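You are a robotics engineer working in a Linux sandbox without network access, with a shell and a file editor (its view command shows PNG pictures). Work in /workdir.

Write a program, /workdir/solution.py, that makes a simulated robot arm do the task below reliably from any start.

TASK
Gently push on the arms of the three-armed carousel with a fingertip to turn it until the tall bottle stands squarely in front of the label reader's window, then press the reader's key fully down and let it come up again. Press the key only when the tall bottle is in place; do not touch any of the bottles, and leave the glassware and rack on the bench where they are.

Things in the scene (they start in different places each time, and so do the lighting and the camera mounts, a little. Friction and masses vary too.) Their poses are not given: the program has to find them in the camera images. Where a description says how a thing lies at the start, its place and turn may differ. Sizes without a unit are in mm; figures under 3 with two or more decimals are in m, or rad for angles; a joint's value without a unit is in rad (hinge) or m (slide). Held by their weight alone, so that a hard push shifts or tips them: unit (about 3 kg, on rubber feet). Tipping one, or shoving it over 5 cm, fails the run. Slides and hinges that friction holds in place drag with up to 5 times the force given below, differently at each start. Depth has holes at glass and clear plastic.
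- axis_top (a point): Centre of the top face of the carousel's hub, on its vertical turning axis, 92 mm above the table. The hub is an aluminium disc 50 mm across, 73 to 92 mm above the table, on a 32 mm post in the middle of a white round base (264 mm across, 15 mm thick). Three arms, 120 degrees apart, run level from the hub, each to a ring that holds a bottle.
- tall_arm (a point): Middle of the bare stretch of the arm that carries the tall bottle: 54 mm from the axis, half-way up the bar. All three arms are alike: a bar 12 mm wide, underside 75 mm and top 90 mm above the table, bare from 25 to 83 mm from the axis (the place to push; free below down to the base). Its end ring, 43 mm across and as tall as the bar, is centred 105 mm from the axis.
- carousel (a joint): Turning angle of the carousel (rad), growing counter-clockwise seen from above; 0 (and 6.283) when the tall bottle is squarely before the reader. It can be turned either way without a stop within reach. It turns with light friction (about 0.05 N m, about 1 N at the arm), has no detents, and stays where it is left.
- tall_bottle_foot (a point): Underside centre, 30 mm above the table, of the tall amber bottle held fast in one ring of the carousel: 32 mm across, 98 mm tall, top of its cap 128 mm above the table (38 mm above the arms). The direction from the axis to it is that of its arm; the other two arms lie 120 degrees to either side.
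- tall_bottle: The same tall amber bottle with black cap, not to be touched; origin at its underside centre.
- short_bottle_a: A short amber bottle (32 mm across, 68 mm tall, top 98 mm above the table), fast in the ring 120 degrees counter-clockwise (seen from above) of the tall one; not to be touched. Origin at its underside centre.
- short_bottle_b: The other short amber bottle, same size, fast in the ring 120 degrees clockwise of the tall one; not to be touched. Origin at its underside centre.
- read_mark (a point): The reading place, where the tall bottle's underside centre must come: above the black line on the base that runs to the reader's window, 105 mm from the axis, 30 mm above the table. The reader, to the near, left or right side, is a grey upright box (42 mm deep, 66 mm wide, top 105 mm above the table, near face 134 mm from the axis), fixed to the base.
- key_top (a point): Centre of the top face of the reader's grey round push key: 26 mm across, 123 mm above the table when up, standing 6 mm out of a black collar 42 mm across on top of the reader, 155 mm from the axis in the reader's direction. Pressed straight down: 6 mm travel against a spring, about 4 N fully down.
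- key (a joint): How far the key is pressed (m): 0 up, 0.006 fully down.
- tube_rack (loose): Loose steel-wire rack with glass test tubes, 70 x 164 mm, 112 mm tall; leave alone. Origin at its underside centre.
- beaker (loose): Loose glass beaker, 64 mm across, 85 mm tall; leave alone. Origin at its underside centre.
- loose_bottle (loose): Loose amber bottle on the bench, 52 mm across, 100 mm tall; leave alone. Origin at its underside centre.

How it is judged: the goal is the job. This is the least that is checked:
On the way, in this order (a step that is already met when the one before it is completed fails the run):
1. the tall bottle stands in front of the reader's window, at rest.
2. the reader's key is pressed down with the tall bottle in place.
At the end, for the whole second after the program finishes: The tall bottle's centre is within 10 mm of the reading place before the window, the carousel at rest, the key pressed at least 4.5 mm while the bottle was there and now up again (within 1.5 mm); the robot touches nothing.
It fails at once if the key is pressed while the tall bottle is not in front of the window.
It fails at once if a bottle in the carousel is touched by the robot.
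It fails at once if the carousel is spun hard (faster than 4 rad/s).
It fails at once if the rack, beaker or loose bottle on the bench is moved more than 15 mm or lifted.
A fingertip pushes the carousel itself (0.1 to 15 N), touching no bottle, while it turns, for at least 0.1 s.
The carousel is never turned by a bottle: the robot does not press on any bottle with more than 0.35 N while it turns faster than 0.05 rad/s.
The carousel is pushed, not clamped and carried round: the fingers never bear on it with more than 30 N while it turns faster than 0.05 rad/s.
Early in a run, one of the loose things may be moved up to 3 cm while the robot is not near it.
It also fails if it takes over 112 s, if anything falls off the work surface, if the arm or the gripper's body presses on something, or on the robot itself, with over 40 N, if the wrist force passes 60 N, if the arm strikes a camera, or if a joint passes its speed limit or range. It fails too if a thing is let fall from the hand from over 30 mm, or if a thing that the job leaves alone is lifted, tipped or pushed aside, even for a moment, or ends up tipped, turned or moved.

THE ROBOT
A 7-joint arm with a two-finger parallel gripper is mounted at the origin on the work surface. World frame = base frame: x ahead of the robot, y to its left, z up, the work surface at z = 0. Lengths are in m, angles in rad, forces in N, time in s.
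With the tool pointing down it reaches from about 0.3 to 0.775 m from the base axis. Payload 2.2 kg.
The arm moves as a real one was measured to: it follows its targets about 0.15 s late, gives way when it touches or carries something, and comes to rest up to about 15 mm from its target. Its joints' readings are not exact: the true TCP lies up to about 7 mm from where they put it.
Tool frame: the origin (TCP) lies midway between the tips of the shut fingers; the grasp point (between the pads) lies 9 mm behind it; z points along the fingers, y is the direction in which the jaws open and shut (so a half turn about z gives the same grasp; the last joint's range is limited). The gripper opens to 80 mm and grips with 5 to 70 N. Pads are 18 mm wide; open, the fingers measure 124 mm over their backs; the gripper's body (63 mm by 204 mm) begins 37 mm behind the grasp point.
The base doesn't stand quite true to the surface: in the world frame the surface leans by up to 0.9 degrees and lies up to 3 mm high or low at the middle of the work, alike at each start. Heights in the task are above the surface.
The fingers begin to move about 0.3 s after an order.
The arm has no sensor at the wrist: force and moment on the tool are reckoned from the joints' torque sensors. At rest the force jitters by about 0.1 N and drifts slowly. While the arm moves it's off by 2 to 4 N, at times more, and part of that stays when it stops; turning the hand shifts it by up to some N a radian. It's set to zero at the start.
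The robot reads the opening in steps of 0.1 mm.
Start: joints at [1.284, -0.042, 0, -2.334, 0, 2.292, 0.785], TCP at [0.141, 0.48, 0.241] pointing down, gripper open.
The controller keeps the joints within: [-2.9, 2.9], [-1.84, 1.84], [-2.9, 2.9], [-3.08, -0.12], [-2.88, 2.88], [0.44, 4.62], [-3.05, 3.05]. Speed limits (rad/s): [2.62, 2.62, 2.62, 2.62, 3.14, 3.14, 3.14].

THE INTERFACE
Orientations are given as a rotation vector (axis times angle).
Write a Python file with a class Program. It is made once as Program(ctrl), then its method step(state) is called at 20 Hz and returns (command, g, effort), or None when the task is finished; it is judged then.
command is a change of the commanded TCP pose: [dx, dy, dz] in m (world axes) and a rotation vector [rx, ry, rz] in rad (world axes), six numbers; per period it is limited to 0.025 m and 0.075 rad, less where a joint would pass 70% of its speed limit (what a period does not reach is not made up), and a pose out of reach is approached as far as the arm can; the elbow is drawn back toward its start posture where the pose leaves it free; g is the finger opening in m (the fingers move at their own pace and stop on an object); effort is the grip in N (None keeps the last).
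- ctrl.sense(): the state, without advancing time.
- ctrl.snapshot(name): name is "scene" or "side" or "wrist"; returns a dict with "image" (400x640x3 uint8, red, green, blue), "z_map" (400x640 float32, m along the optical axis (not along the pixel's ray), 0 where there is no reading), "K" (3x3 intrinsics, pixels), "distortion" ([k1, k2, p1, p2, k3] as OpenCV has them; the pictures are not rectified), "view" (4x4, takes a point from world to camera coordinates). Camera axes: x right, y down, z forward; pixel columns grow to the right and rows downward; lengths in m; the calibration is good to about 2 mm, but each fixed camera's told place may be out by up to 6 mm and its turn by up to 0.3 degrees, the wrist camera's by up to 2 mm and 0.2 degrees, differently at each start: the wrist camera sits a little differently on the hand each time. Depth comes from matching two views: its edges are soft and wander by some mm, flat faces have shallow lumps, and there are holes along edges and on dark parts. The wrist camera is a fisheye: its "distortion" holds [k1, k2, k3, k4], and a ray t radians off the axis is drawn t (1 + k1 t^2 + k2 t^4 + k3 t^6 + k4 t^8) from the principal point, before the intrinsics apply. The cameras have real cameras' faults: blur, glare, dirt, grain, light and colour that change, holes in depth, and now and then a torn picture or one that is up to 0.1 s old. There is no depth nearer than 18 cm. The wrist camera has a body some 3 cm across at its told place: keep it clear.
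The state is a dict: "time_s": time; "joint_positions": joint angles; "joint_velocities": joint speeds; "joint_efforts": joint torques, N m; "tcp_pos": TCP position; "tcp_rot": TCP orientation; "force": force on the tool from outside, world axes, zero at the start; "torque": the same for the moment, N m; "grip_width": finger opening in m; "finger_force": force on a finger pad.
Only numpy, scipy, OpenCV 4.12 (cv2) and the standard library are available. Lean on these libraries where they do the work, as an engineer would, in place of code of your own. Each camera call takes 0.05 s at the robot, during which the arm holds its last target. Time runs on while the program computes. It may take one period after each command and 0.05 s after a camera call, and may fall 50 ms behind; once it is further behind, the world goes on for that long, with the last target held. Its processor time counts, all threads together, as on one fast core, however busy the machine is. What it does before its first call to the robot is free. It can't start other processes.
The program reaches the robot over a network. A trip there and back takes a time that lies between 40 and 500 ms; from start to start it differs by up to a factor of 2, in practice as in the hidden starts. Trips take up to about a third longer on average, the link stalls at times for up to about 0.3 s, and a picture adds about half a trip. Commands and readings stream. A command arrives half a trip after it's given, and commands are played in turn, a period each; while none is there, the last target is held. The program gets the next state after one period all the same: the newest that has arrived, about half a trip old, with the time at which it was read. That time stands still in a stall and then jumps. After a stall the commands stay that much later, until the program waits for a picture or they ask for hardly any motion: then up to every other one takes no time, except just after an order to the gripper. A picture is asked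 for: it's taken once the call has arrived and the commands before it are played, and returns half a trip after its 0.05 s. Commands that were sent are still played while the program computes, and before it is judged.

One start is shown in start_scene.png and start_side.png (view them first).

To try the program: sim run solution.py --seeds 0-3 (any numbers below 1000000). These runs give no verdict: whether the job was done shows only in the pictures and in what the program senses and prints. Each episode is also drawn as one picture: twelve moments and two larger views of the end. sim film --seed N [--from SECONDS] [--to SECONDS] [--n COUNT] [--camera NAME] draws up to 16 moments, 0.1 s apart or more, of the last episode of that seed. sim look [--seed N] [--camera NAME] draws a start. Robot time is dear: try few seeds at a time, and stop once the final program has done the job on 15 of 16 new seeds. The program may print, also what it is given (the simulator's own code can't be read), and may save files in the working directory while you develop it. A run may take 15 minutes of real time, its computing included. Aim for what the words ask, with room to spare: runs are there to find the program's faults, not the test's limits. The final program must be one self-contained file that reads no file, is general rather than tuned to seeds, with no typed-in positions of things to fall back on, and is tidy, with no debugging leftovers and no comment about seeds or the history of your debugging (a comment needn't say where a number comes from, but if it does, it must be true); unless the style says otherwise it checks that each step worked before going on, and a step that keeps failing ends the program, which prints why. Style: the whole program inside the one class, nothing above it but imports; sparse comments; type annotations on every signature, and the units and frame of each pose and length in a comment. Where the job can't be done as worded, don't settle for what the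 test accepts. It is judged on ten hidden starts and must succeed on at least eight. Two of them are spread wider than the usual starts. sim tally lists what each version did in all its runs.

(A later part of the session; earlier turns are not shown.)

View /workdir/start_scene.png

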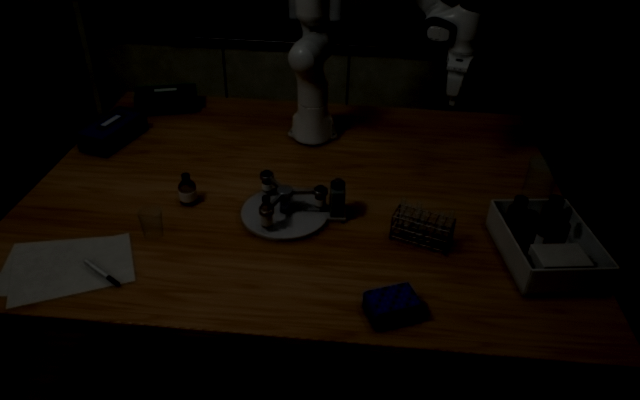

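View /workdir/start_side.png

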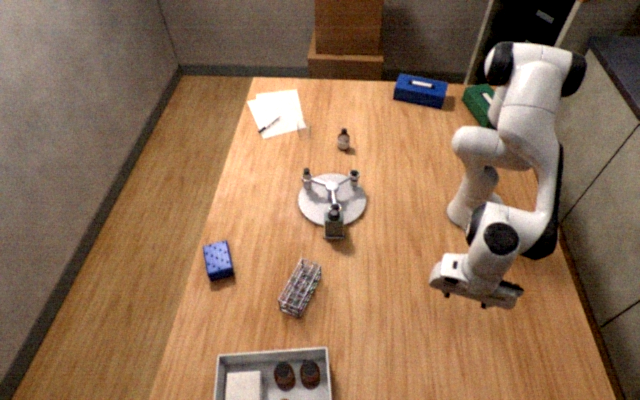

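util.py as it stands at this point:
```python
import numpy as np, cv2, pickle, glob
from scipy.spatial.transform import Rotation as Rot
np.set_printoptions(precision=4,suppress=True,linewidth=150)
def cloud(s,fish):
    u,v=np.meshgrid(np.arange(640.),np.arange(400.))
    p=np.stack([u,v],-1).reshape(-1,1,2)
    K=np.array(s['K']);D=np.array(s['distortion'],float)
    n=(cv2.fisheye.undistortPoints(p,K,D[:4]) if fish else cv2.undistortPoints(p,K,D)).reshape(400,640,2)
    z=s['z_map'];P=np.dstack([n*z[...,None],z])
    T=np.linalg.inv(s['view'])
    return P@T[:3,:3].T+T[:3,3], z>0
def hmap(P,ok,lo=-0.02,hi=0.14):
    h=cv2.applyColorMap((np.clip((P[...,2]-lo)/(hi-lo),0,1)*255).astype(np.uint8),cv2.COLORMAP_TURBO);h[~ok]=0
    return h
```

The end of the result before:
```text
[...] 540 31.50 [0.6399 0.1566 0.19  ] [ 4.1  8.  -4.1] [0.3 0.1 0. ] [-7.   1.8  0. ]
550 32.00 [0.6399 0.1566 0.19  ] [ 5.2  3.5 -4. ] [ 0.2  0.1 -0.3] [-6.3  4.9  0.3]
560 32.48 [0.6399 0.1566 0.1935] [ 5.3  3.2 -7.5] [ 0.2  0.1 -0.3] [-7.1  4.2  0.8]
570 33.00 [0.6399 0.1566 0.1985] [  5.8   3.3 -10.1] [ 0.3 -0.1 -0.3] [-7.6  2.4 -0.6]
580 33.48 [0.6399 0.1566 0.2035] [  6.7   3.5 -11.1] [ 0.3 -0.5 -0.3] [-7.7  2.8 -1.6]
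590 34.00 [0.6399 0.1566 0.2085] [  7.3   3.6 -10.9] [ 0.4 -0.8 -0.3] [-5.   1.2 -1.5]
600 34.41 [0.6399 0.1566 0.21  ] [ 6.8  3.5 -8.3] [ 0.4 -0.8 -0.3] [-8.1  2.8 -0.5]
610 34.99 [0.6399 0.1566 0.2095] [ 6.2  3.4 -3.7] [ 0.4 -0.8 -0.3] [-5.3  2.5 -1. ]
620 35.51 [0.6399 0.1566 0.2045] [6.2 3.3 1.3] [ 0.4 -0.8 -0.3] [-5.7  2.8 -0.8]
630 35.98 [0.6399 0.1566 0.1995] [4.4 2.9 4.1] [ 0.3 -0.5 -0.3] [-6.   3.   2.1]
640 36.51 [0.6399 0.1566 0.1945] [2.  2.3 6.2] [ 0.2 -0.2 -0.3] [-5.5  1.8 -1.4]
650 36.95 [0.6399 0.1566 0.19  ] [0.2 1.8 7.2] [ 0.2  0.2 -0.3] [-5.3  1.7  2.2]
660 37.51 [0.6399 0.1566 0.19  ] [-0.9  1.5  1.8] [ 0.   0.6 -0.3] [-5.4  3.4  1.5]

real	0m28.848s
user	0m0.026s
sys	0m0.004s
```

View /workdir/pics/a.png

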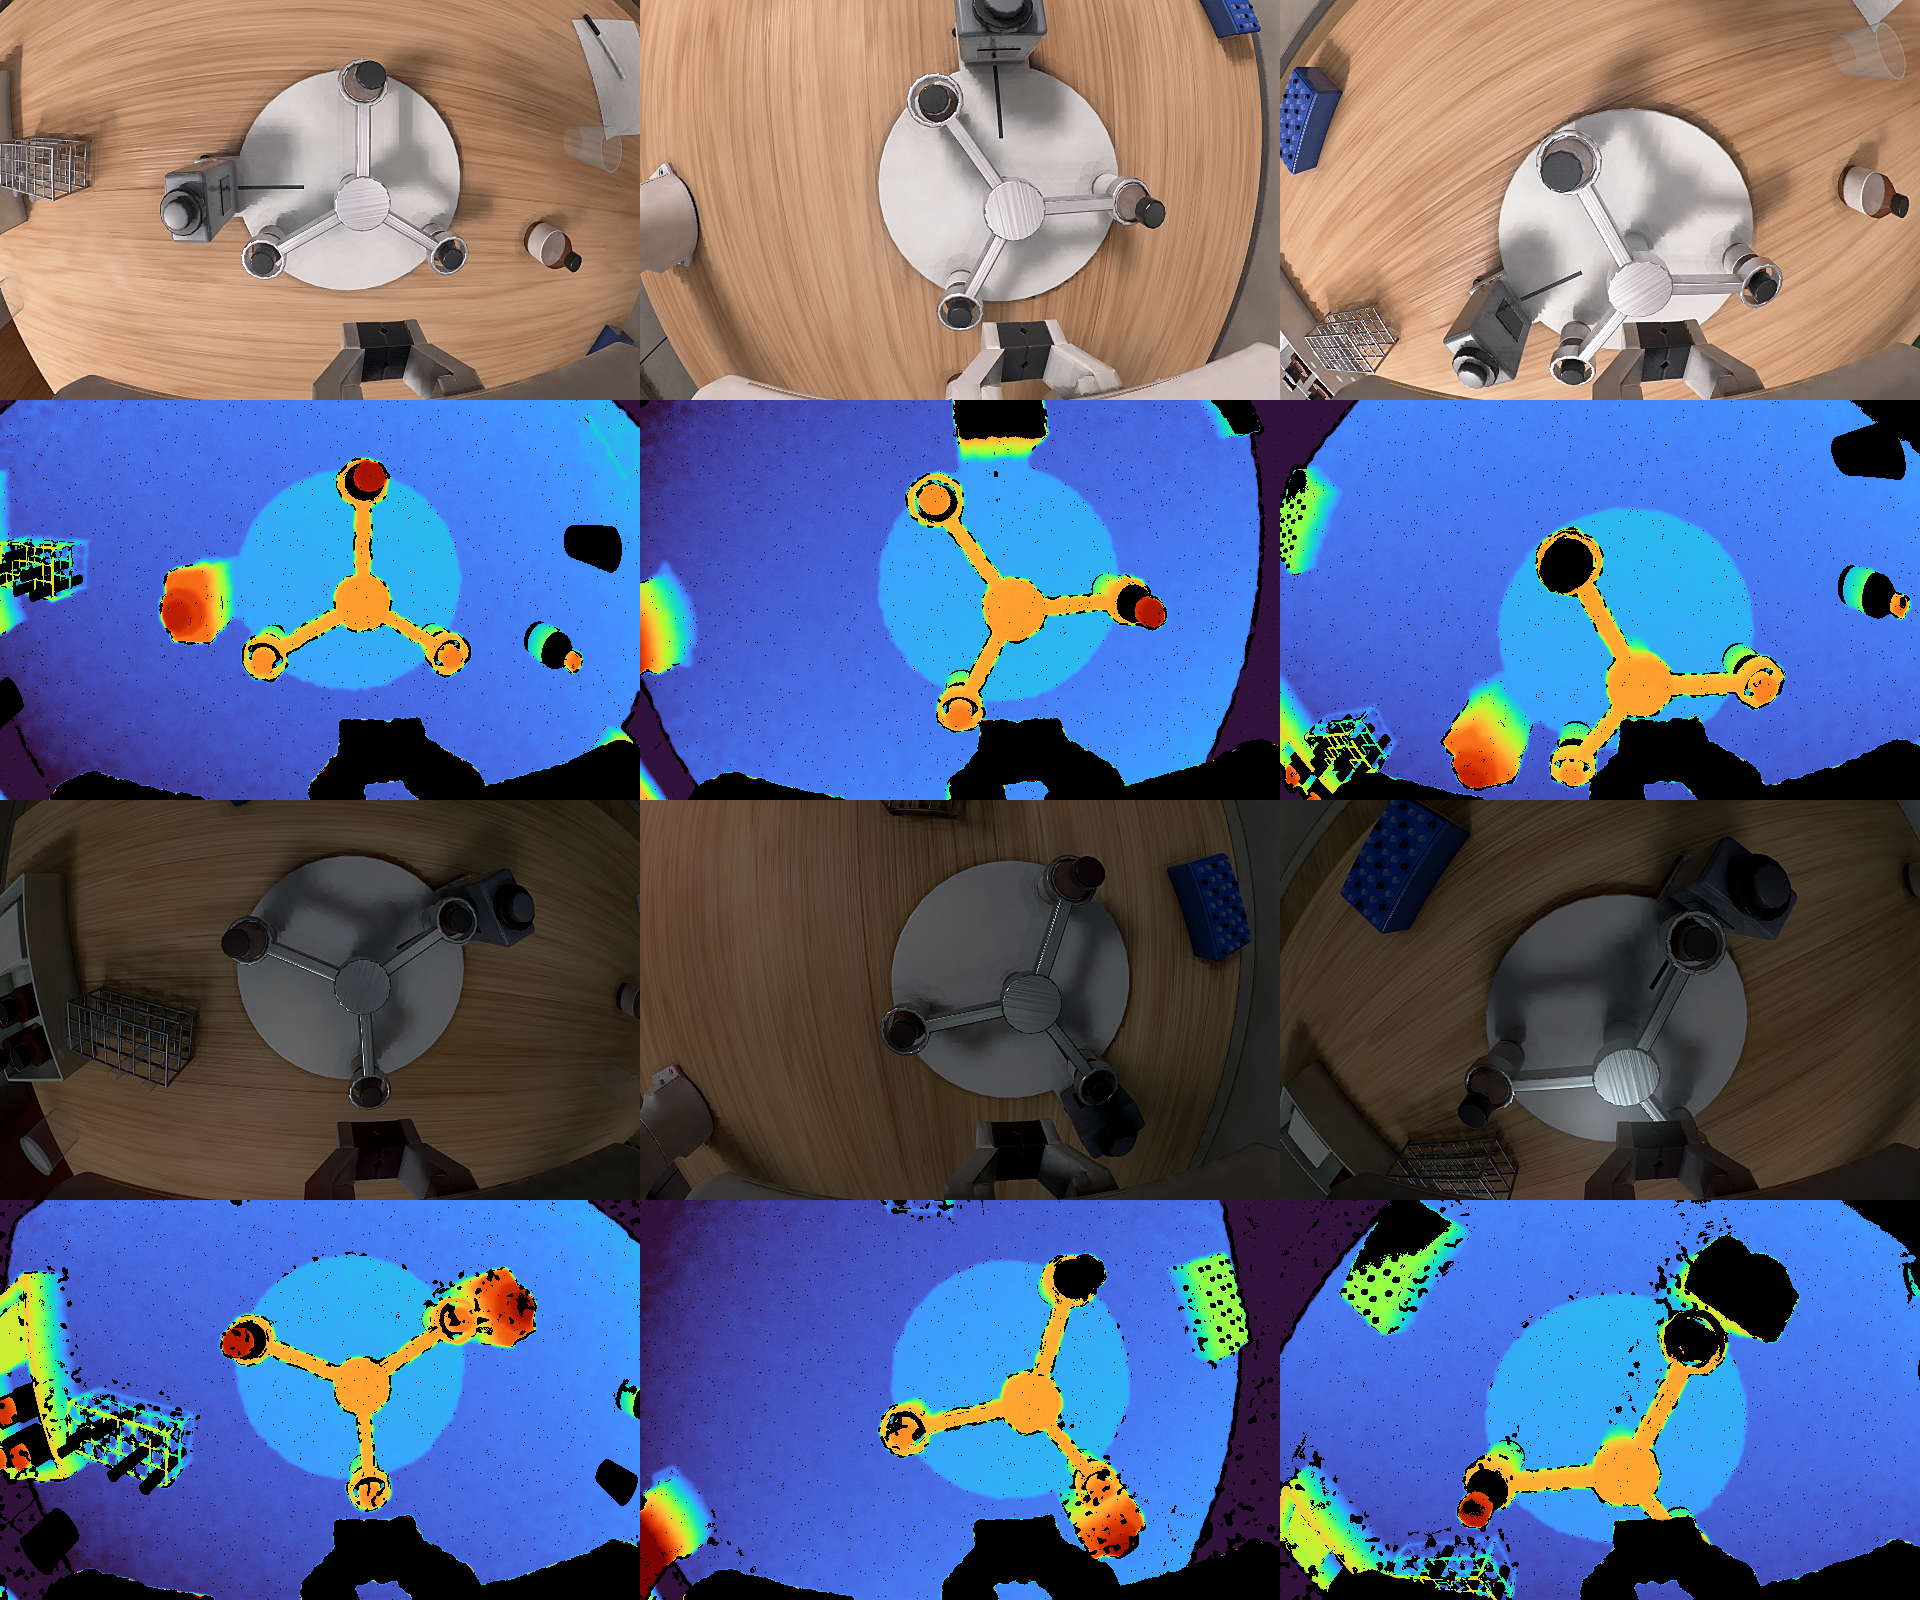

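```bash
cd /workdir; python3 -c "
from util import *
f=sorted(glob.glob('data/p1_*'))[0]
log,shots,c=pickle.load(open(f,'rb'))
s,st=shots[1];T=np.eye(4);T[:3,:3]=Rot.from_rotvec(st['tcp_rot']).as_matrix();T[:3,3]=st['tcp_pos']
print(st['grip_width'])
V=s['view']@T
im=cv2.resize(s['image'][300:400,290:500,::-1],None,fx=6,fy=6,interpolation=cv2.INTER_CUBIC)
for z in (0,-.009,-.018,-.027):
  for y in (-.02,-.015,-.01,0,.01,.015,.02):
    p=(V@[.009,y,z,1])[:3]
    u=cv2.fisheye.distortPoints((p[:2]/p[2]).reshape(1,1,2),np.array(s['K']),np.array(s['distortion']))[0,0]
    cv2.circle(im,(int((u[0]-290+.5)*6),int((u[1]-300+.5)*6)),3,(0,0,255),-1)
cv2.imwrite('pics/a.png',im)
F=np.array([l[0]['force'] for l in log]);print(F[60:76],F[128:140].std(0))
"; sim film --seed 1 --from 11 --to 20 --n 4
```

View /workdir/pics/a.png

View /workdir/pics/film_6_1.png

```text
0.000441
[[ 3.8596 -4.3958 -1.0903]
 [ 5.2094 -5.7983 -0.4452]
 [ 5.163  -6.0086 -0.0158]
 [ 4.881  -5.4873 -1.5095]
 [ 3.6332 -5.422  -2.22  ]
 [ 3.1552 -6.0831 -2.8367]
 [ 3.7745 -6.5018 -2.1833]
 [ 3.5963 -6.6797 -1.1525]
 [ 3.9872 -6.4147 -1.0008]
 [ 3.1413 -6.2408 -0.9531]
 [ 3.1711 -6.3204 -1.1764]
 [ 3.346  -6.1473 -0.6438]
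 [ 3.5733 -6.3657 -1.3679]
 [ 3.5733 -6.3657 -1.3679]
 [ 3.1121 -6.3085 -1.0582]
 [ 3.2898 -6.4704 -1.2417]] [0.2911 0.2765 0.2321]
picture: /workdir/pics/part_0_1.png
```

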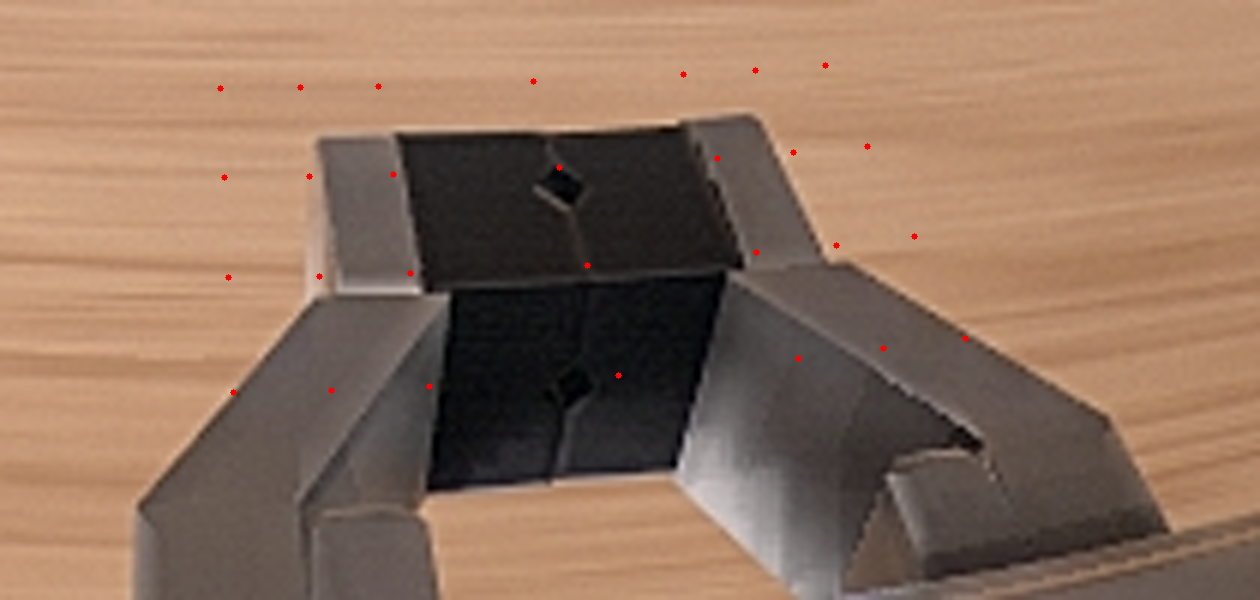

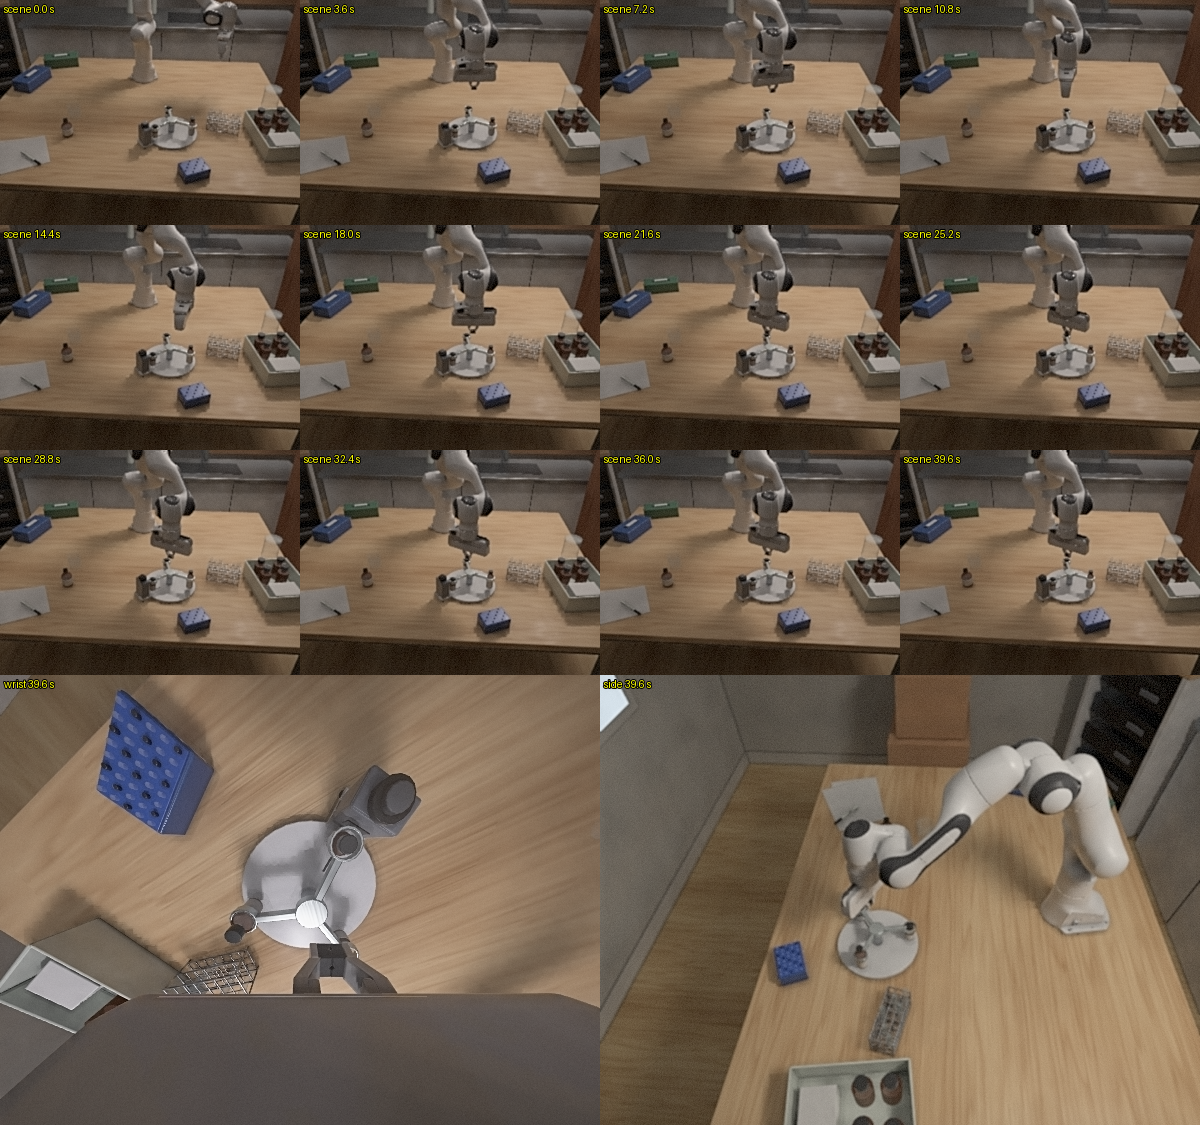

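```bash
cd /workdir; cat > an2.py <<'E'
from util import *
rows=[]
for f in sorted(glob.glob('data/p1_*')):
    log,shots,c=pickle.load(open(f,'rb'));row=[]
    for k in (70,135,330): 
        st=log[k][0];R=Rot.from_rotvec(st['tcp_rot']).as_matrix();print(st['joint_positions'],.785+np.arctan2(*st['tcp_pos'][1::-1])-np.arctan2(R[1,0],R[0,0]))
    for i,(s,st) in enumerate(shots):
        P,ok=cloud(s,1);P=P[ok];P[:,:2]-=c;r=np.hypot(P[:,0],P[:,1])
        def pl(m):
            Q=P[m];A=np.c_[Q[:,:2],np.ones(len(Q))];k=abs(Q[:,2]-np.median(Q[:,2]))<.008
            for _ in range(4): w=np.linalg.lstsq(A[k],Q[k,2],rcond=None)[0];k=abs(A@w-Q[:,2])<.002
            return w
        w=pl((r<.12)&(P[:,2]<.05));wt=pl((r>.145)&(r<.22)&(P[:,2]<.05))
        h=P[:,2]-P[:,:2]@w[:2]-w[2]+.015
        m=(r<.033)&(h>.088)
        print(i,w,wt,'hub',np.median(h[(r<.015)&(h>.07)]),P[m,:2].mean(0), np.percentile(h[(r>.14)&(r<.17)],99.5))
        if i<2:
            im=np.zeros((800,800,3),np.uint8);o=np.argsort(h);m=o[(abs(P[o,:2]).max(1)<.198)]
            col=cv2.applyColorMap((np.clip((h[m]-.07)/.06,0,1)*255).astype(np.uint8),cv2.COLORMAP_TURBO)[:,0]
            for a in(0,1):
              for b in (0,1): im[(400-P[m,0]*2000).astype(int)+a,(400-P[m,1]*2000).astype(int)+b]=col
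            row.append(im)
    rows.append(np.hstack(row))
cv2.imwrite('pics/a.png',np.vstack(rows))
E
python3 an2.py
```

View /workdir/pics/a.png

```text
[ 0.3755  0.0004 -0.3704 -2.2684 -0.0189  2.2925  0.7959] 0.7791977517741189
[ 0.0806  0.0529 -0.1328 -2.2693 -0.0053  2.3003 -0.7507] -0.7572354690461421
[ 0.0642  0.2355 -0.1081 -2.1261  0.0154  2.3776  1.2084] 1.214828090806028
0 [ 0.0187 -0.0165  0.0164] [ 0.0183 -0.016   0.001 ] hub 0.0910961279314849 [ 0.0086 -0.0076] 0.12676480142338725
1 [ 0.0192 -0.0162  0.0164] [ 0.0183 -0.016   0.001 ] hub 0.09093599359114223 [ 0.0088 -0.0074] 0.1265816667234248
2 [ 0.0144 -0.023   0.0159] [ 0.0141 -0.0229  0.0005] hub 0.09105699396416682 [ 0.0066 -0.0075] 0.07263728204218851
3 [ 0.0143 -0.0232  0.0159] [ 0.014  -0.0232  0.0005] hub 0.09092700930017507 [ 0.0066 -0.0075] 0.07521618378647282
4 [ 0.0198 -0.0168  0.0157] [ 0.0198 -0.0169  0.0003] hub 0.09151005654385705 [ 0.0091 -0.008 ] 0.12334396324004987
[ 0.5413  0.286  -0.2611 -1.8969  0.0935  2.1937  1.0039] 1.065587306471831
[ 0.2487  0.2935  0.0044 -1.9351  0.0096  2.209  -0.4468] -0.43928837465129744
[ 0.3412  0.4928 -0.1145 -1.736   0.0524  2.2311  1.4721] 1.5010149762208158
0 [ 0.0213 -0.0169  0.0152] [ 0.0214 -0.0163 -0.0002] hub 0.09033568653470056 [ 0.0129 -0.0095] 0.11817585152536604
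1 [ 0.0212 -0.0166  0.0152] [ 0.0218 -0.0165 -0.0002] hub 0.08978157261630969 [ 0.0133 -0.0096] 0.11822896989547792
2 [ 0.0203 -0.0214  0.0147] [ 0.0203 -0.0207 -0.0007] hub 0.09030682530190678 [ 0.0116 -0.011 ] 0.11669170869950649
3 [ 0.0205 -0.021   0.0147] [ 0.0203 -0.0208 -0.0007] hub 0.09020827526919918 [ 0.0115 -0.011 ] 0.11638724719858481
4 [ 0.0235 -0.0173  0.0143] [ 0.0229 -0.0173 -0.0011] hub 0.09029842493560916 [ 0.0154 -0.009 ] 0.07717716199672277
```

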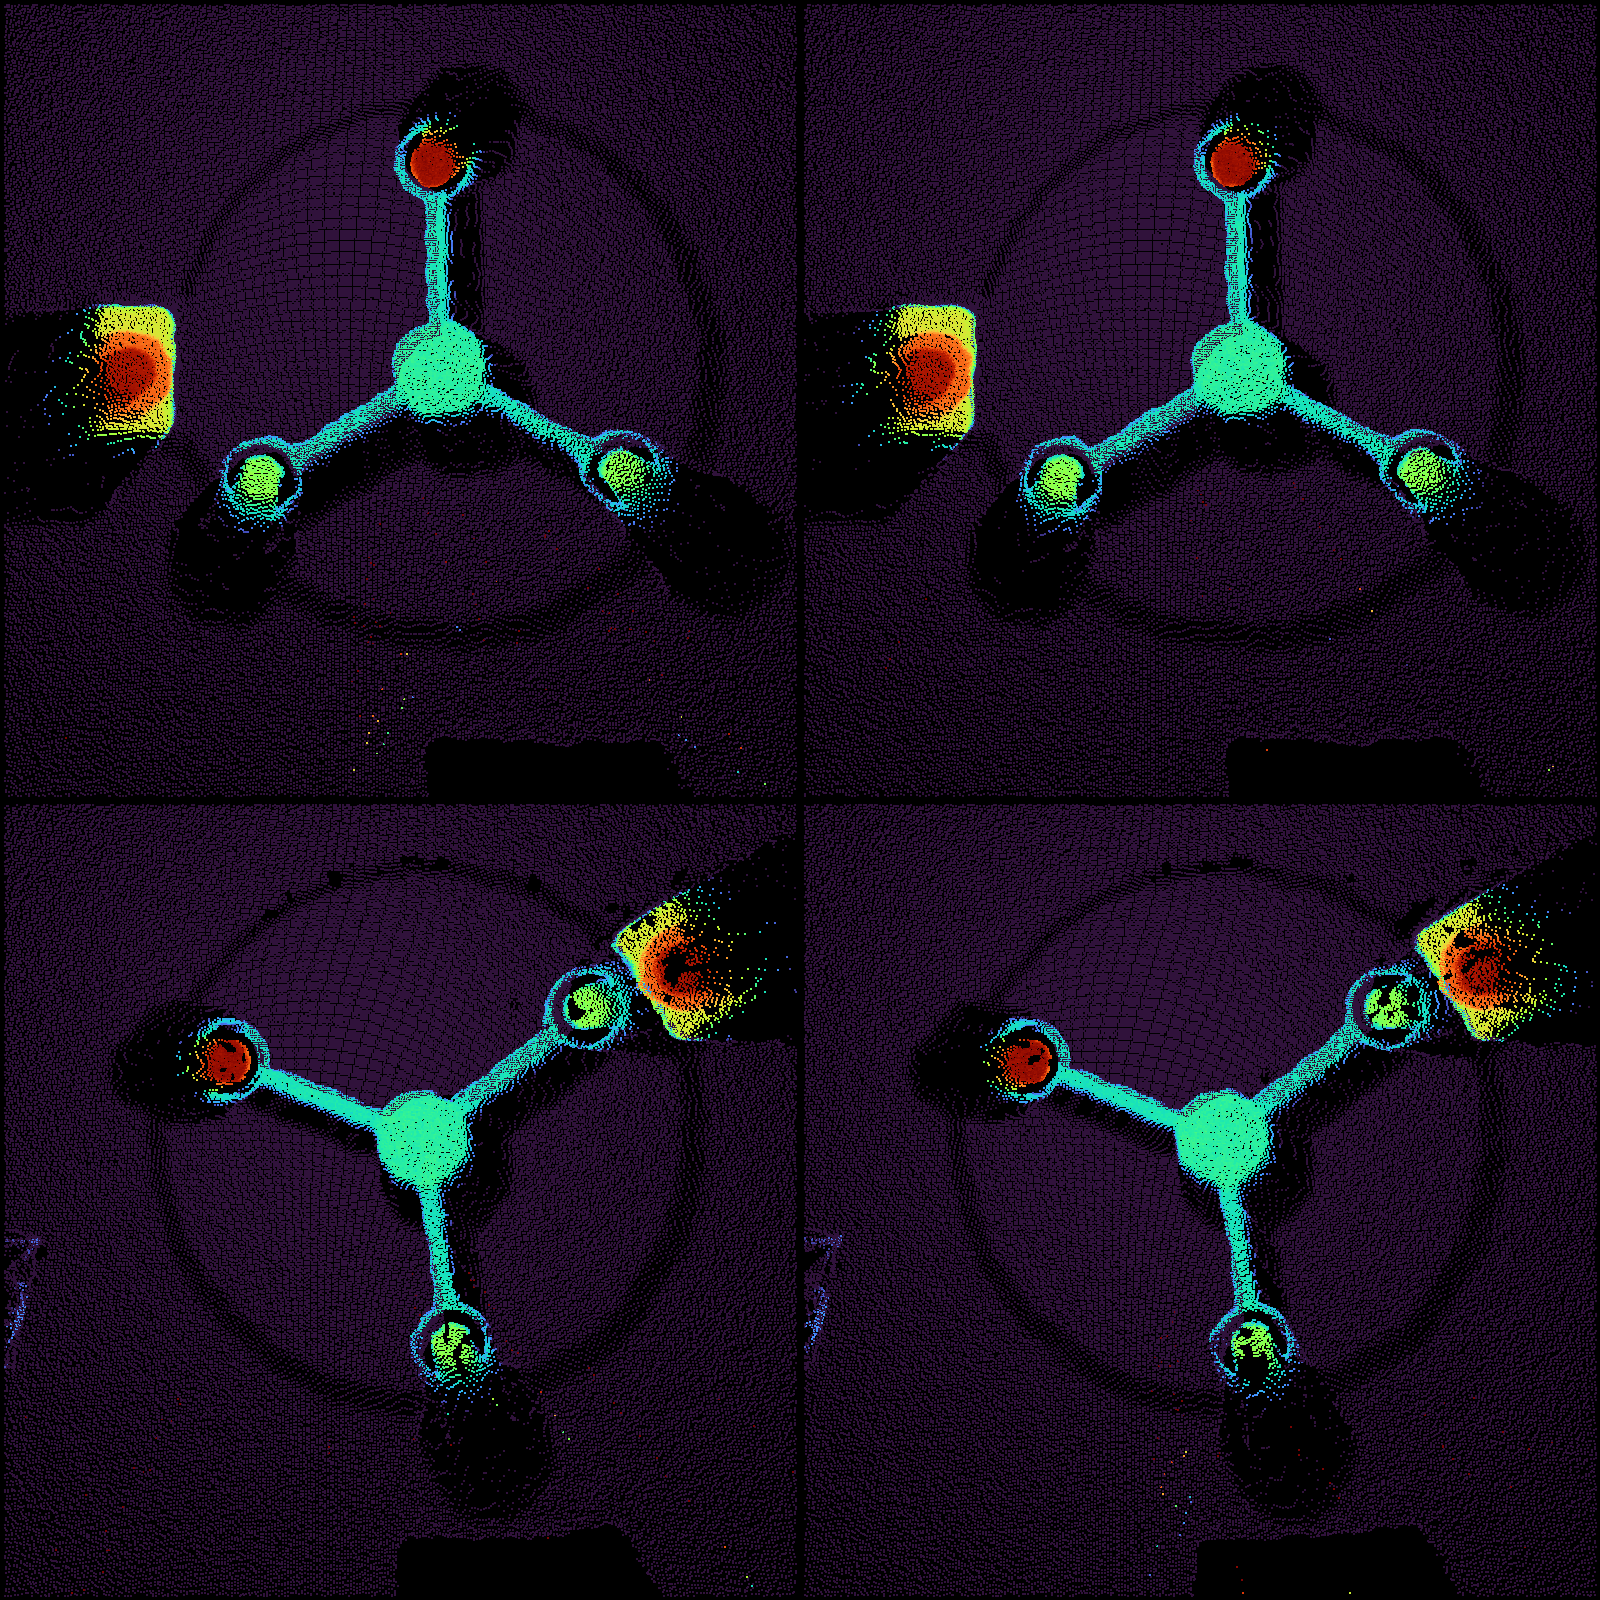

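```bash
cd /workdir; cat > solution.py <<'E'
from collections import deque
from typing import Any, Generator, NamedTuple, Optional

import cv2
import numpy as np
from scipy.optimize import least_squares
from scipy.spatial.transform import Rotation


class Program:
    """Pushes the carousel round until the tall bottle faces the reader, then presses the key."""

    # Unless a comment says otherwise: lengths in m, angles in rad, forces in N, times in s, world frame.
    # Headings run counter-clockwise from world x. The tool points down; yaw is the heading of its x axis.

    # Heights above the table, m.
    BASE_TOP, ARM_TOP, SHORT_TOP, READER_TOP, KEY_TOP, TALL_TOP = 0.015, 0.090, 0.098, 0.105, 0.123, 0.128
    PUSH_HEIGHT, CLEAR_HEIGHT, LOOK_HEIGHT = 0.078, 0.165, 0.280
    # Distances from the carousel's axis, m.
    HUB_RADIUS, BOTTLE_RADIUS, KEY_RADIUS, PUSH_RADIUS = 0.025, 0.105, 0.155, 0.053
    KEY_TRAVEL = 0.006  # m, straight down
    PUSH_SIDE = 0.0235  # m, from the arm's centre line to the TCP when the fingertip touches it
    PUSH_TWIST = 0.6  # rad, hand turned back from the arm, which keeps the gripper's body off the key
    TOLERANCE = 0.003  # m, tall bottle to reading place
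    LAST_TOLERANCE = 0.005  # m, the same once there is no time for another push
    LAST_PUSH_TIME = 70.0
    PRESS_FORCE = 9.0
    THIRD = 2 * np.pi / 3
    PERIOD = 0.05

    Command = tuple[np.ndarray, float, float]
    Steps = Generator[Command, None, Any]

    class Failure(Exception):
        """A step did not work."""

    class Unit(NamedTuple):
        axis: np.ndarray  # m, world: x and y of the hub, z of the table under it
        key: np.ndarray  # m, world: centre of the key's top when up
        tall: float  # rad, world heading of the tall bottle from the axis
        reader: float  # rad, world heading of the reader from the axis
        key_rise: float  # m, seen height of the key's top above the reader's top

    def __init__(self, ctrl: Any) -> None:
        self.ctrl = ctrl
        self.state = ctrl.sense()
        self.history = deque([self.state], maxlen=40)
        self.target = np.array(self.state["tcp_pos"], float)  # m, world: commanded TCP
        self.rotation = Rotation.from_rotvec(self.state["tcp_rot"])  # commanded, tool to world
        self.yaw = self.heading(self.rotation.as_matrix()[:, 0])  # rad, world
        self.camera_offset = np.zeros(3)  # m, tool frame: place of the wrist camera
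        self.rays = {}
        self.steps = self.run()

    def step(self, state: dict) -> Optional[Command]:
        self.state = state
        if state["time_s"] > self.history[-1]["time_s"]:
            self.history.append(state)
        return next(self.steps, None)

    # The job

    def run(self) -> Steps:
        try:
            unit = yield from self.look(*self.find_roughly())
            unit = yield from self.align(unit)
            yield from self.press_key(unit)
            after = yield from self.look(unit.axis, unit.reader)
            if after.key_rise < unit.key_rise - self.KEY_TRAVEL / 2:
                raise self.Failure("the key did not come up again")
            if self.miss(after) > self.LAST_TOLERANCE + 0.002:
                raise self.Failure("the tall bottle is no longer in place")
            print(f"Done: key pressed and up again, tall bottle {1e3 * self.miss(after):.1f} mm from the reading place.")
        except self.Failure as failure:
            print(f"Stopped: {failure}.")
            yield from self.move(np.r_[self.target[:2], self.LOOK_HEIGHT], self.yaw, 0.1)

    def align(self, unit: Unit) -> Steps:
        """Pushes and looks in turn; returns the unit with the tall bottle in place."""
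        first = unit
        lead = {}  # rad, per direction: how far the carousel ends up ahead of where the finger's pose puts it
        while self.miss(unit) > self.TOLERANCE and self.state["time_s"] < self.LAST_PUSH_TIME:
            angle = self.wrap(unit.tall - unit.reader)
            direction = -1 if angle > 0 else 1
            # Until the lead is known, a long push stops short so that the next one goes the same way.
            short = 0.04 if abs(angle) > 0.2 else 0.0
            goal = -lead.get(direction, direction * short)
            reached = yield from self.push(first, angle, goal, direction)
            unit = yield from self.look(unit.axis, unit.reader)
            result = self.wrap(unit.tall - unit.reader)
            if abs(self.wrap(result - reached)) < 0.25:
                lead[direction] = self.wrap(result - reached)
        if self.miss(unit) > self.LAST_TOLERANCE:
            raise self.Failure(f"pushing left the tall bottle {1e3 * self.miss(unit):.0f} mm off, key not pressed")
        return unit

    def push(self, unit: Unit, start: float, goal: float, direction: int) -> Steps:
        """Pushes the short bottle's arm that trails the tall one; returns the angle the finger got to.

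        Angles are the carousel's: rad, counter-clockwise, 0 with the tall bottle at the reader.
        """
        arm = unit.reader - direction * self.THIRD  # rad, world heading of that arm at angle 0
        finger = arm - direction * np.arctan2(self.PUSH_SIDE, self.PUSH_RADIUS)  # rad, the same for the TCP
        radius = np.hypot(self.PUSH_SIDE, self.PUSH_RADIUS)  # m, axis to TCP
        centre = unit.axis + [0, 0, self.PUSH_HEIGHT]  # m, world: centre of the TCP's arc
        up = np.array([0, 0, self.CLEAR_HEIGHT - self.PUSH_HEIGHT])  # m, world

        start -= direction * 0.25
        sweep = abs(goal - start)
        angles = start + (goal - start) * self.ramp(0.8 + sweep / 0.5)
        path = centre + radius * np.array([self.along(finger + a) for a in angles])  # m, world
        yaws = self.reachable_yaws(path, arm - direction * self.PUSH_TWIST + angles)

        yield from self.move(path[0] + up, yaws[0], 0.2)
        yield from self.move(path[0] + up / 3, yaws[0], 0.1)
        yield from self.settle(path[0] + up / 3, 0.004)
        free = self.force()
        yield from self.guard(self.move(self.target - up / 3, yaws[0], 0.04), free, 14.0)

        trim = self.target - path[0]  # m, world: makes up for the friction in the robot's joints
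        for point, yaw in zip(path, yaws):
            offset = self.state["tcp_pos"] - centre
            trim += 0.9 * self.PERIOD * (radius * self.along(self.heading(offset)) - offset)
            trim = np.clip(trim, -0.012, 0.012)
            yield from self.guard(self.hold(point + trim, yaw), free, 28.0)

        end = angles[len(yaws) - 1]
        forward = self.along(finger + end + direction * np.pi / 2)
        for attempt in range(7):
            yield from self.guard(self.rest(), free, 28.0)
            reached = self.wrap(self.heading(self.state["tcp_pos"] - centre) - finger)
            left = direction * self.wrap(end - reached) * radius  # m, along the arc
            if left < 0.0005 or attempt == 6:
                break
            yield from self.move(self.target + min(left, 0.008) * forward, self.yaw, 0.02)

        yield from self.move(self.target - 0.018 * forward, self.yaw, 0.04)
        yield from self.move(self.target + up, self.yaw, 0.12)
        return reached

    def press_key(self, unit: Unit) -> Steps:
        above = unit.key + [0, 0, 0.012]  # m, world
        for _ in range(2):
            yield from self.move(above + [0, 0, 0.035], self.yaw, 0.15)
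            yield from self.move(above, self.yaw, 0.06)
            yield from self.settle(above, 0.002)
            start, free = self.target.copy(), self.force()
            load = 0.0
            while load < self.PRESS_FORCE and start[2] - self.target[2] < 0.05:
                drift = (unit.key - self.state["tcp_pos"])[:2]  # m, world
                yield from self.hold(self.target + self.PERIOD * np.r_[0.7 * drift, -0.008], self.yaw)
                load = (self.force() - free)[2]
            yield from self.rest()
            load = (self.force() - free)[2]
            offset = self.state["tcp_pos"] - unit.key  # m, world
            yield from self.move(start, self.yaw, 0.04)
            yield from self.move(above + [0, 0, 0.035], self.yaw, 0.1)
            if load > 0.75 * self.PRESS_FORCE and abs(offset[2] + self.KEY_TRAVEL) < 0.006:
                return
        raise self.Failure("the key was not felt to reach its stop")

    def look(self, axis: np.ndarray, reader: float) -> Steps:
        """Measures the unit from above, given roughly its axis (m, world) and the reader's heading (rad)."""
        reason = ""
        for attempt in range(3):
            eye = axis + 0.05 * self.along(reader)  # m, world: table point under the camera
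            yaw = self.reachable_yaws(eye[None], np.array([reader + np.pi / 2 + (0.0, 0.3, -0.3)[attempt]]))[0]
            place = eye + 0.015 * self.along(yaw) - self.tool_down(yaw).apply(self.camera_offset)  # m, world
            place[2] = self.LOOK_HEIGHT + 0.02 * attempt
            yield from self.move(place, yaw, 0.22)
            yield from self.rest()
            seen = []
            for _ in range(4):
                try:
                    unit = self.measure(self.cloud("wrist"), axis)
                except self.Failure as failure:
                    reason = str(failure)
                    continue
                for other in seen:
                    tall, turn = self.wrap(other.tall - unit.tall), self.wrap(other.reader - unit.reader)
                    if max(abs(tall), abs(turn)) < 0.015 and np.linalg.norm(other.axis - unit.axis) < 0.002:
                        return self.Unit((unit.axis + other.axis) / 2, (unit.key + other.key) / 2, unit.tall + tall / 2,
                                         unit.reader + turn / 2, (unit.key_rise + other.key_rise) / 2)
                seen.append(unit)
                axis, reader, reason = unit.axis, unit.reader, "the pictures disagree"
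        raise self.Failure(f"the wrist camera could not measure the unit: {reason}")

    # Seeing

    def cloud(self, camera: str) -> np.ndarray:
        """Takes a picture; returns its depth readings as points (m, world)."""
        shot = self.ctrl.snapshot(camera)
        depth = shot["z_map"].ravel()
        pose = np.linalg.inv(shot["view"])  # camera to world, m
        if camera not in self.rays:
            pixels = np.indices(shot["z_map"].shape, np.float32)[::-1].reshape(2, -1).T.copy()[:, None]
            undistort = cv2.fisheye.undistortPoints if camera == "wrist" else cv2.undistortPoints
            flat = undistort(pixels, np.array(shot["K"], float), np.array(shot["distortion"], float))[:, 0]
            self.rays[camera] = np.c_[flat, np.ones(len(flat))]
            if camera == "wrist":
                self.camera_offset = self.rotation.inv().apply(pose[:3, 3] - self.state["tcp_pos"])
        valid = depth > 0
        return (self.rays[camera][valid] * depth[valid, None]) @ pose[:3, :3].T + pose[:3, 3]

    def find_roughly(self) -> tuple[np.ndarray, float]:
        """Returns the axis (m, world) and the reader's heading (rad) as seen from the start pose."""
        clouds = []
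        for _ in range(3):
            clouds += [self.cloud(camera) for camera in ("scene", "side", "wrist")]
            points = np.vstack(clouds)
            score, axis, _ = self.match_star(points, np.array([0.1, -0.7]), np.array([0.95, 0.7]))
            if score > 0.35:
                return np.r_[axis, 0.0], self.match_reader(points - np.r_[axis, 0.0])
        raise self.Failure("no carousel seen on the bench")

    def match_star(self, points: np.ndarray, low: np.ndarray, high: np.ndarray) -> tuple[float, np.ndarray, float]:
        """Best three-armed outline between two corners (m, world x, y): score, axis (m), an arm's heading (rad)."""
        cell = 0.005  # m
        raised = points[(points[:, 2] > 0.06) & (points[:, 2] < 0.14)]
        edges = [np.arange(a, b, cell) for a, b in zip(low, high)]
        grid = (np.histogram2d(raised[:, 0], raised[:, 1], edges)[0] > 0).astype(np.float32)
        x, y = np.mgrid[-25:26, -25:26] * cell  # m, from the axis
        radius = np.hypot(x, y)
        matches = []
        for heading in np.linspace(0, self.THIRD, 20, endpoint=False):
            out, side = self.arm_coordinates(x, y, heading)
            ring = np.hypot(out - self.BOTTLE_RADIUS, side) - 0.0215
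            gap = np.minimum.reduce([radius - self.HUB_RADIUS, abs(side) - 0.006, ring])  # m, outside the outline
            solid, empty = (gap < 0) & (radius < 0.125), (gap > 0.012) & (radius < 0.125)
            kernel = (solid / solid.sum() - 2 * empty / empty.sum()).astype(np.float32)
            scores = cv2.filter2D(grid, -1, kernel, borderType=cv2.BORDER_CONSTANT)
            _, score, _, (column, row) = cv2.minMaxLoc(scores)
            matches.append((score, low + (np.array([row, column]) + 0.5) * cell, heading))
        return max(matches, key=lambda match: match[0])

    def match_reader(self, points: np.ndarray) -> float:
        """World heading (rad) of the reader, from points in m about the axis' foot."""
        radius = np.hypot(points[:, 0], points[:, 1])
        top = points[(abs(radius - self.KEY_RADIUS) < 0.02) & (abs(points[:, 2] - 0.112) < 0.02)]
        cells = np.unique(np.round(top[:, :2] / 0.004), axis=0)
        if len(cells) < 20:
            raise self.Failure("no reader seen beside the carousel")
        headings = np.arctan2(cells[:, 1], cells[:, 0])
        apart = self.wrap(headings - headings[:, None])
        best = (abs(apart) < 0.24).sum(axis=1).argmax()
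        return headings[best] + apart[best][abs(apart[best]) < 0.28].mean()

    def measure(self, points: np.ndarray, guess: np.ndarray) -> Unit:
        """Fits the unit to a close view; points and the guessed axis in m, world."""
        points = points[np.hypot(*(points - guess)[:, :2].T) < 0.22]
        base = points[(np.hypot(*(points - guess)[:, :2].T) < 0.11) & (abs(points[:, 2] - self.BASE_TOP) < 0.025)][::8]
        if len(base) < 100:
            raise self.Failure("no base seen")
        plane = least_squares(lambda p: base[:, :2] @ p[:2] + p[2] + self.BASE_TOP - base[:, 2], np.zeros(3),
                              loss="soft_l1", f_scale=0.0005).x  # table: z = plane . (x, y, 1), m, world
        points[:, 2] -= points[:, :2] @ plane[:2] + plane[2]

        score, axis, arm = self.match_star(points, guess[:2] - 0.16, guess[:2] + 0.16)
        radius = np.hypot(*(points[:, :2] - axis).T)
        bars = points[(abs(points[:, 2] - self.ARM_TOP) < 0.008) & (radius > 0.032) & (radius < 0.080)]
        if score < 0.4 or len(bars) < 200:
            raise self.Failure("no three arms seen")
        fit = least_squares(lambda p: self.arm_coordinates(*(bars[:, :2] - p[:2]).T, p[2])[1], np.r_[axis, arm],
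                            loss="soft_l1", f_scale=0.008).x
        axis, arms = fit[:2], fit[2] + self.THIRD * np.arange(3)
        points[:, :2] -= axis  # from here on: m, about the axis' foot

        votes = []
        for arm in arms:
            cap = points[np.hypot(*(points - self.BOTTLE_RADIUS * self.along(arm))[:, :2].T) < 0.010, 2]
            votes.append(np.sum(abs(cap - self.TALL_TOP) < 0.012) - np.sum(abs(cap - self.SHORT_TOP) < 0.008))
        if not sorted(votes)[1] <= 0 <= max(votes) or max(votes) - sorted(votes)[1] < 20:
            raise self.Failure("the tall bottle cannot be told from the short ones")

        reader = self.match_reader(points)
        out, side = points @ self.along(reader), points @ self.along(reader + np.pi / 2)
        box = (abs(out - 0.148) < 0.014) & (abs(side) < 0.045) & (abs(points[:, 2] - 0.112) < 0.016)
        from_key = np.hypot(out - self.KEY_RADIUS, side)
        key_top, roof = points[box & (from_key < 0.009), 2], points[box & (from_key > 0.024) & (abs(side) < 0.030), 2]
        if min(len(key_top), len(roof)) < 10:
            raise self.Failure("the reader's top is not seen")
        reader += np.percentile(side[box], [2, 98]).mean() / 0.148
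        key = axis + self.KEY_RADIUS * self.along(reader)[:2]  # m, world x, y
        return self.Unit(np.r_[axis, plane @ np.r_[axis, 1]], np.r_[key, plane @ np.r_[key, 1] + self.KEY_TOP],
                         arms[np.argmax(votes)], reader, np.median(key_top) - np.median(roof))

    # Moving

    def hold(self, place: np.ndarray, yaw: float) -> Steps:
        """Commands a TCP pose (m and rad, world) for one period, fingers shut."""
        rotation = self.tool_down(yaw)
        change = np.r_[place - self.target, (rotation * self.rotation.inv()).as_rotvec()]
        self.target, self.rotation, self.yaw = np.array(place), rotation, yaw
        yield change, 0.0, 20.0

    def move(self, place: np.ndarray, yaw: float, speed: float) -> Steps:
        """Straight move to a TCP pose (m and rad, world) at a mean speed in m/s."""
        start, start_yaw = self.target, self.yaw
        duration = max(np.linalg.norm(place - start) / speed, abs(yaw - start_yaw) / 0.85, 0.2)
        for share in self.ramp(duration):
            yield from self.hold(start + share * (place - start), start_yaw + share * (yaw - start_yaw))

    def rest(self) -> Steps:
        """Waits until the commands sent so far have been played and the TCP stands still."""
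        start = self.state["time_s"]
        while self.state["time_s"] < start + 2.5:
            yield from self.hold(self.target, self.yaw)
            recent = np.array([state["tcp_pos"] for state in self.history][-5:])
            if self.state["time_s"] > start + 0.8 and np.ptp(recent, axis=0).max() < 0.0003:
                return

    def settle(self, place: np.ndarray, tolerance: float) -> Steps:
        """Shifts the target until the measured TCP is within tolerance (m) of place (m, world)."""
        for _ in range(3):
            yield from self.rest()
            error = place - self.state["tcp_pos"]
            if abs(error).max() < tolerance:
                return
            yield from self.move(self.target + np.clip(error, -0.015, 0.015), self.yaw, 0.05)
        if abs(error).max() > 0.008:
            raise self.Failure("the hand does not get to its place")

    def guard(self, steps: Steps, free: np.ndarray, limit: float) -> Steps:
        """Runs steps while the force stays within limit (N) of its contact-free value (N, world)."""
        for command in steps:
            yield command
            if np.linalg.norm(self.force() - free) > limit:
                raise self.Failure("the hand met unexpected resistance")

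    def force(self) -> np.ndarray:
        return np.mean([state["force"] for state in self.history][-5:], axis=0)

    def reachable_yaws(self, path: np.ndarray, yaws: np.ndarray) -> np.ndarray:
        """Yaws (rad) along a path (m, world), shifted by half turns and cut where the last joint's range ends."""
        options = []
        for turns in range(-5, 6):
            shifted = yaws + turns * np.pi
            last_joint = np.pi / 4 + np.arctan2(path[:, 1], path[:, 0]) - shifted
            if abs(last_joint[0]) < 2.7:
                options.append(shifted[np.logical_and.accumulate(abs(last_joint) < 2.7)])
        return min(options, key=lambda option: (-len(option), abs(option[0] - self.yaw)))

    # Geometry

    def miss(self, unit: Unit) -> float:
        """Distance (m) along its circle from the tall bottle to the reading place."""
        return abs(self.wrap(unit.tall - unit.reader)) * self.BOTTLE_RADIUS

    def arm_coordinates(self, x: np.ndarray, y: np.ndarray, arm: float) -> tuple[np.ndarray, np.ndarray]:
        """Turns offsets from the axis (m, world axes) into m along and across the nearest arm."""
        angle = self.wrap(3 * (np.arctan2(y, x) - arm)) / 3
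        return np.hypot(x, y) * np.cos(angle), np.hypot(x, y) * np.sin(angle)

    def ramp(self, duration: float) -> np.ndarray:
        count = int(np.ceil(duration / self.PERIOD))
        return (1 - np.cos(np.pi * np.arange(1, count + 1) / count)) / 2

    @staticmethod
    def tool_down(yaw: float) -> Rotation:
        return Rotation.from_euler("xz", [np.pi, yaw])

    @staticmethod
    def along(heading: float) -> np.ndarray:
        return np.array([np.cos(heading), np.sin(heading), 0.0])

    @staticmethod
    def heading(vector: np.ndarray) -> float:
        return float(np.arctan2(vector[1], vector[0]))

    @staticmethod
    def wrap(angle: float | np.ndarray) -> float | np.ndarray:
        return (angle + np.pi) % (2 * np.pi) - np.pi
E
cat > devtail.py <<'E'

import pickle
Base=Program
class Spy:
    def __init__(s,c): s.c=c; s.shots=[]
    def sense(s): return s.c.sense()
    def snapshot(s,n):
        r=s.c.snapshot(n); s.shots.append((n,r,s.c.sense())); return r
class Program(Base):
    def __init__(s,c):
        np.set_printoptions(precision=4,suppress=True)
        s.log=[];s.ev=[];s.phase='';Base.__init__(s,Spy(c))
    def step(s,st):
        r=Base.step(s,st); s.log.append((dict(st),s.target.copy(),s.yaw,s.phase))
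        if r is None:
            tag='%.5f'%[x for x in s.ctrl.shots if x[0]=='scene'][0][1]['view'][0,3];print('tag',tag,'t',st['time_s'])
            pickle.dump((s.log,s.ctrl.shots,s.ev),open(f'/workdir/data/r_{tag}.pkl','wb'))
        return r
    def look(s,a,r):
        s.phase='look';n=len(s.ctrl.shots);u=yield from Base.look(s,a,r)
        print('%.1f look n=%d'%(s.state['time_s'],len(s.ctrl.shots)-n),u.axis,'d',(u.axis-a)*1e3,'reader %.3f (%.3f) angle %.3f rise %.4f'%(u.reader,s.wrap(u.reader-r),s.wrap(u.tall-u.reader),u.key_rise))
        s.ev.append(('look',len(s.log),tuple(u)));return u
    def push(s,u,a,g,d):
        s.phase='push';k=len(s.log);r=yield from Base.push(s,u,a,g,d)
        print('%.1f push %.3f -> %.3f reached %.3f'%(s.state['time_s'],a,g,r));s.ev.append(('push',k,len(s.log),tuple(u),a,g,d));return r
    def press_key(s,u):
        s.phase='press';s.ev.append(('press',len(s.log),tuple(u)));yield from Base.press_key(s,u)
E
cat > off.py <<'E'
from util import *
from solution import Program
import time
class C:
    def __init__(s,d): s.d=d
    def sense(s): return s.d['state']
    def snapshot(s,n): return s.d[n][0]
for f in sorted(glob.glob('data/start*')):
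    d=pickle.load(open(f,'rb'));p=Program(C(d));t=time.process_time();print(f,p.find_roughly(),time.process_time()-t,p.camera_offset)
    for n in('scene','side'):
        P=p.cloud(n);P=P[(abs(P[:,0]-.5)<.3)&(abs(P[:,1])<.4)&(abs(P[:,2])<.03)];A=np.c_[P[:,:2],np.ones(len(P))];k=slice(None)
        for _ in range(5): w=np.linalg.lstsq(A[k],P[k,2],rcond=None)[0];k=abs(A@w-P[:,2])<.008
        print('  ',w)
for f in sorted(glob.glob('data/p1_*')):
    log,shots,c=pickle.load(open(f,'rb'))
    for s,st in shots:
        p.ctrl=C({'wrist':[s]});t=time.process_time()
        try: print(p.measure(p.cloud('wrist'),np.r_[c,0]),time.process_time()-t)
        except p.Failure as e: print(e)
E
python3 off.py
```

```text
data/start_-0.00513.pkl (array([ 0.5525, -0.1475,  0.    ]), np.float64(-2.9728570662905285)) 0.7353268499999999 [ 0.0759 -0.0233 -0.0921]
   [ 0.0138 -0.0088 -0.0073]
   [ 0.0098 -0.0133 -0.002 ]
data/start_-0.00573.pkl (array([0.6025, 0.0675, 0.    ]), np.float64(2.040003082132055)) 0.7986324799999998 [ 0.0759 -0.0233 -0.0921]
   [ 0.0081 -0.0042 -0.0108]
   [ 0.011  -0.0049 -0.0168]
data/start_-0.02338.pkl (array([0.5225, 0.0025, 0.    ]), np.float64(1.5610479358104132)) 0.78970435 [ 0.0759 -0.0233 -0.0921]
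   [-0.0006 -0.0074  0.009 ]
   [ 0.0011 -0.0058 -0.0099]
data/start_-0.04187.pkl (array([0.5975, 0.1775, 0.    ]), np.float64(-0.8765077128558487)) 0.7877859300000001 [ 0.0759 -0.0233 -0.0921]
   [ 0.0069 -0.0043 -0.0063]
   [ 0.0059 -0.0088 -0.0071]
Unit(axis=array([ 0.5386, -0.0165,  0.002 ]), key=array([0.5384, 0.1385, 0.1224]), tall=np.float64(0.024009172869722473), reader=np.float64(1.5722963093444775), key_rise=np.float64(0.02223617336213976)) 0.22108548999999922
Unit(axis=array([ 0.5386, -0.0164,  0.0021]), key=array([0.5385, 0.1386, 0.1225]), tall=np.float64(0.024992521759038804), reader=np.float64(1.5714839126701559), key_rise=np.float64(0.02219887321547935)) 0.19135616000000066
no reader seen beside the carousel
no reader seen beside the carousel
Unit(axis=array([ 0.5397, -0.0162,  0.0014]), key=array([0.5391, 0.1388, 0.1218]), tall=np.float64(0.020734716672412615), reader=np.float64(1.5745751798488685), key_rise=np.float64(0.022880704776157473)) 0.20658732999999962
Unit(axis=array([0.6245, 0.1721, 0.0012]), key=array([0.7096, 0.0425, 0.1284]), tall=np.float64(1.1894058224112571), reader=np.float64(-0.9898495366625779), key_rise=np.float64(0.023188892581599882)) 0.20356887000000068
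Unit(axis=array([0.6246, 0.1719, 0.0011]), key=array([0.7095, 0.0422, 0.1283]), tall=np.float64(1.1915531126107255), reader=np.float64(-0.9910458720114599), key_rise=np.float64(0.022851280818352346)) 0.1916813700000004
Unit(axis=array([0.6215, 0.1696, 0.0007]), key=array([0.7065, 0.04  , 0.1286]), tall=np.float64(1.1956654812137908), reader=np.float64(-0.9899884059390013), key_rise=np.float64(0.0236533908461785)) 0.21656116000000036
Unit(axis=array([0.6215, 0.1697, 0.0006]), key=array([0.7059, 0.0396, 0.1284]), tall=np.float64(1.1951756103623232), reader=np.float64(-0.9951362231636836), key_rise=np.float64(0.022939663399159163)) 0.20773142
no reader seen beside the carousel
```

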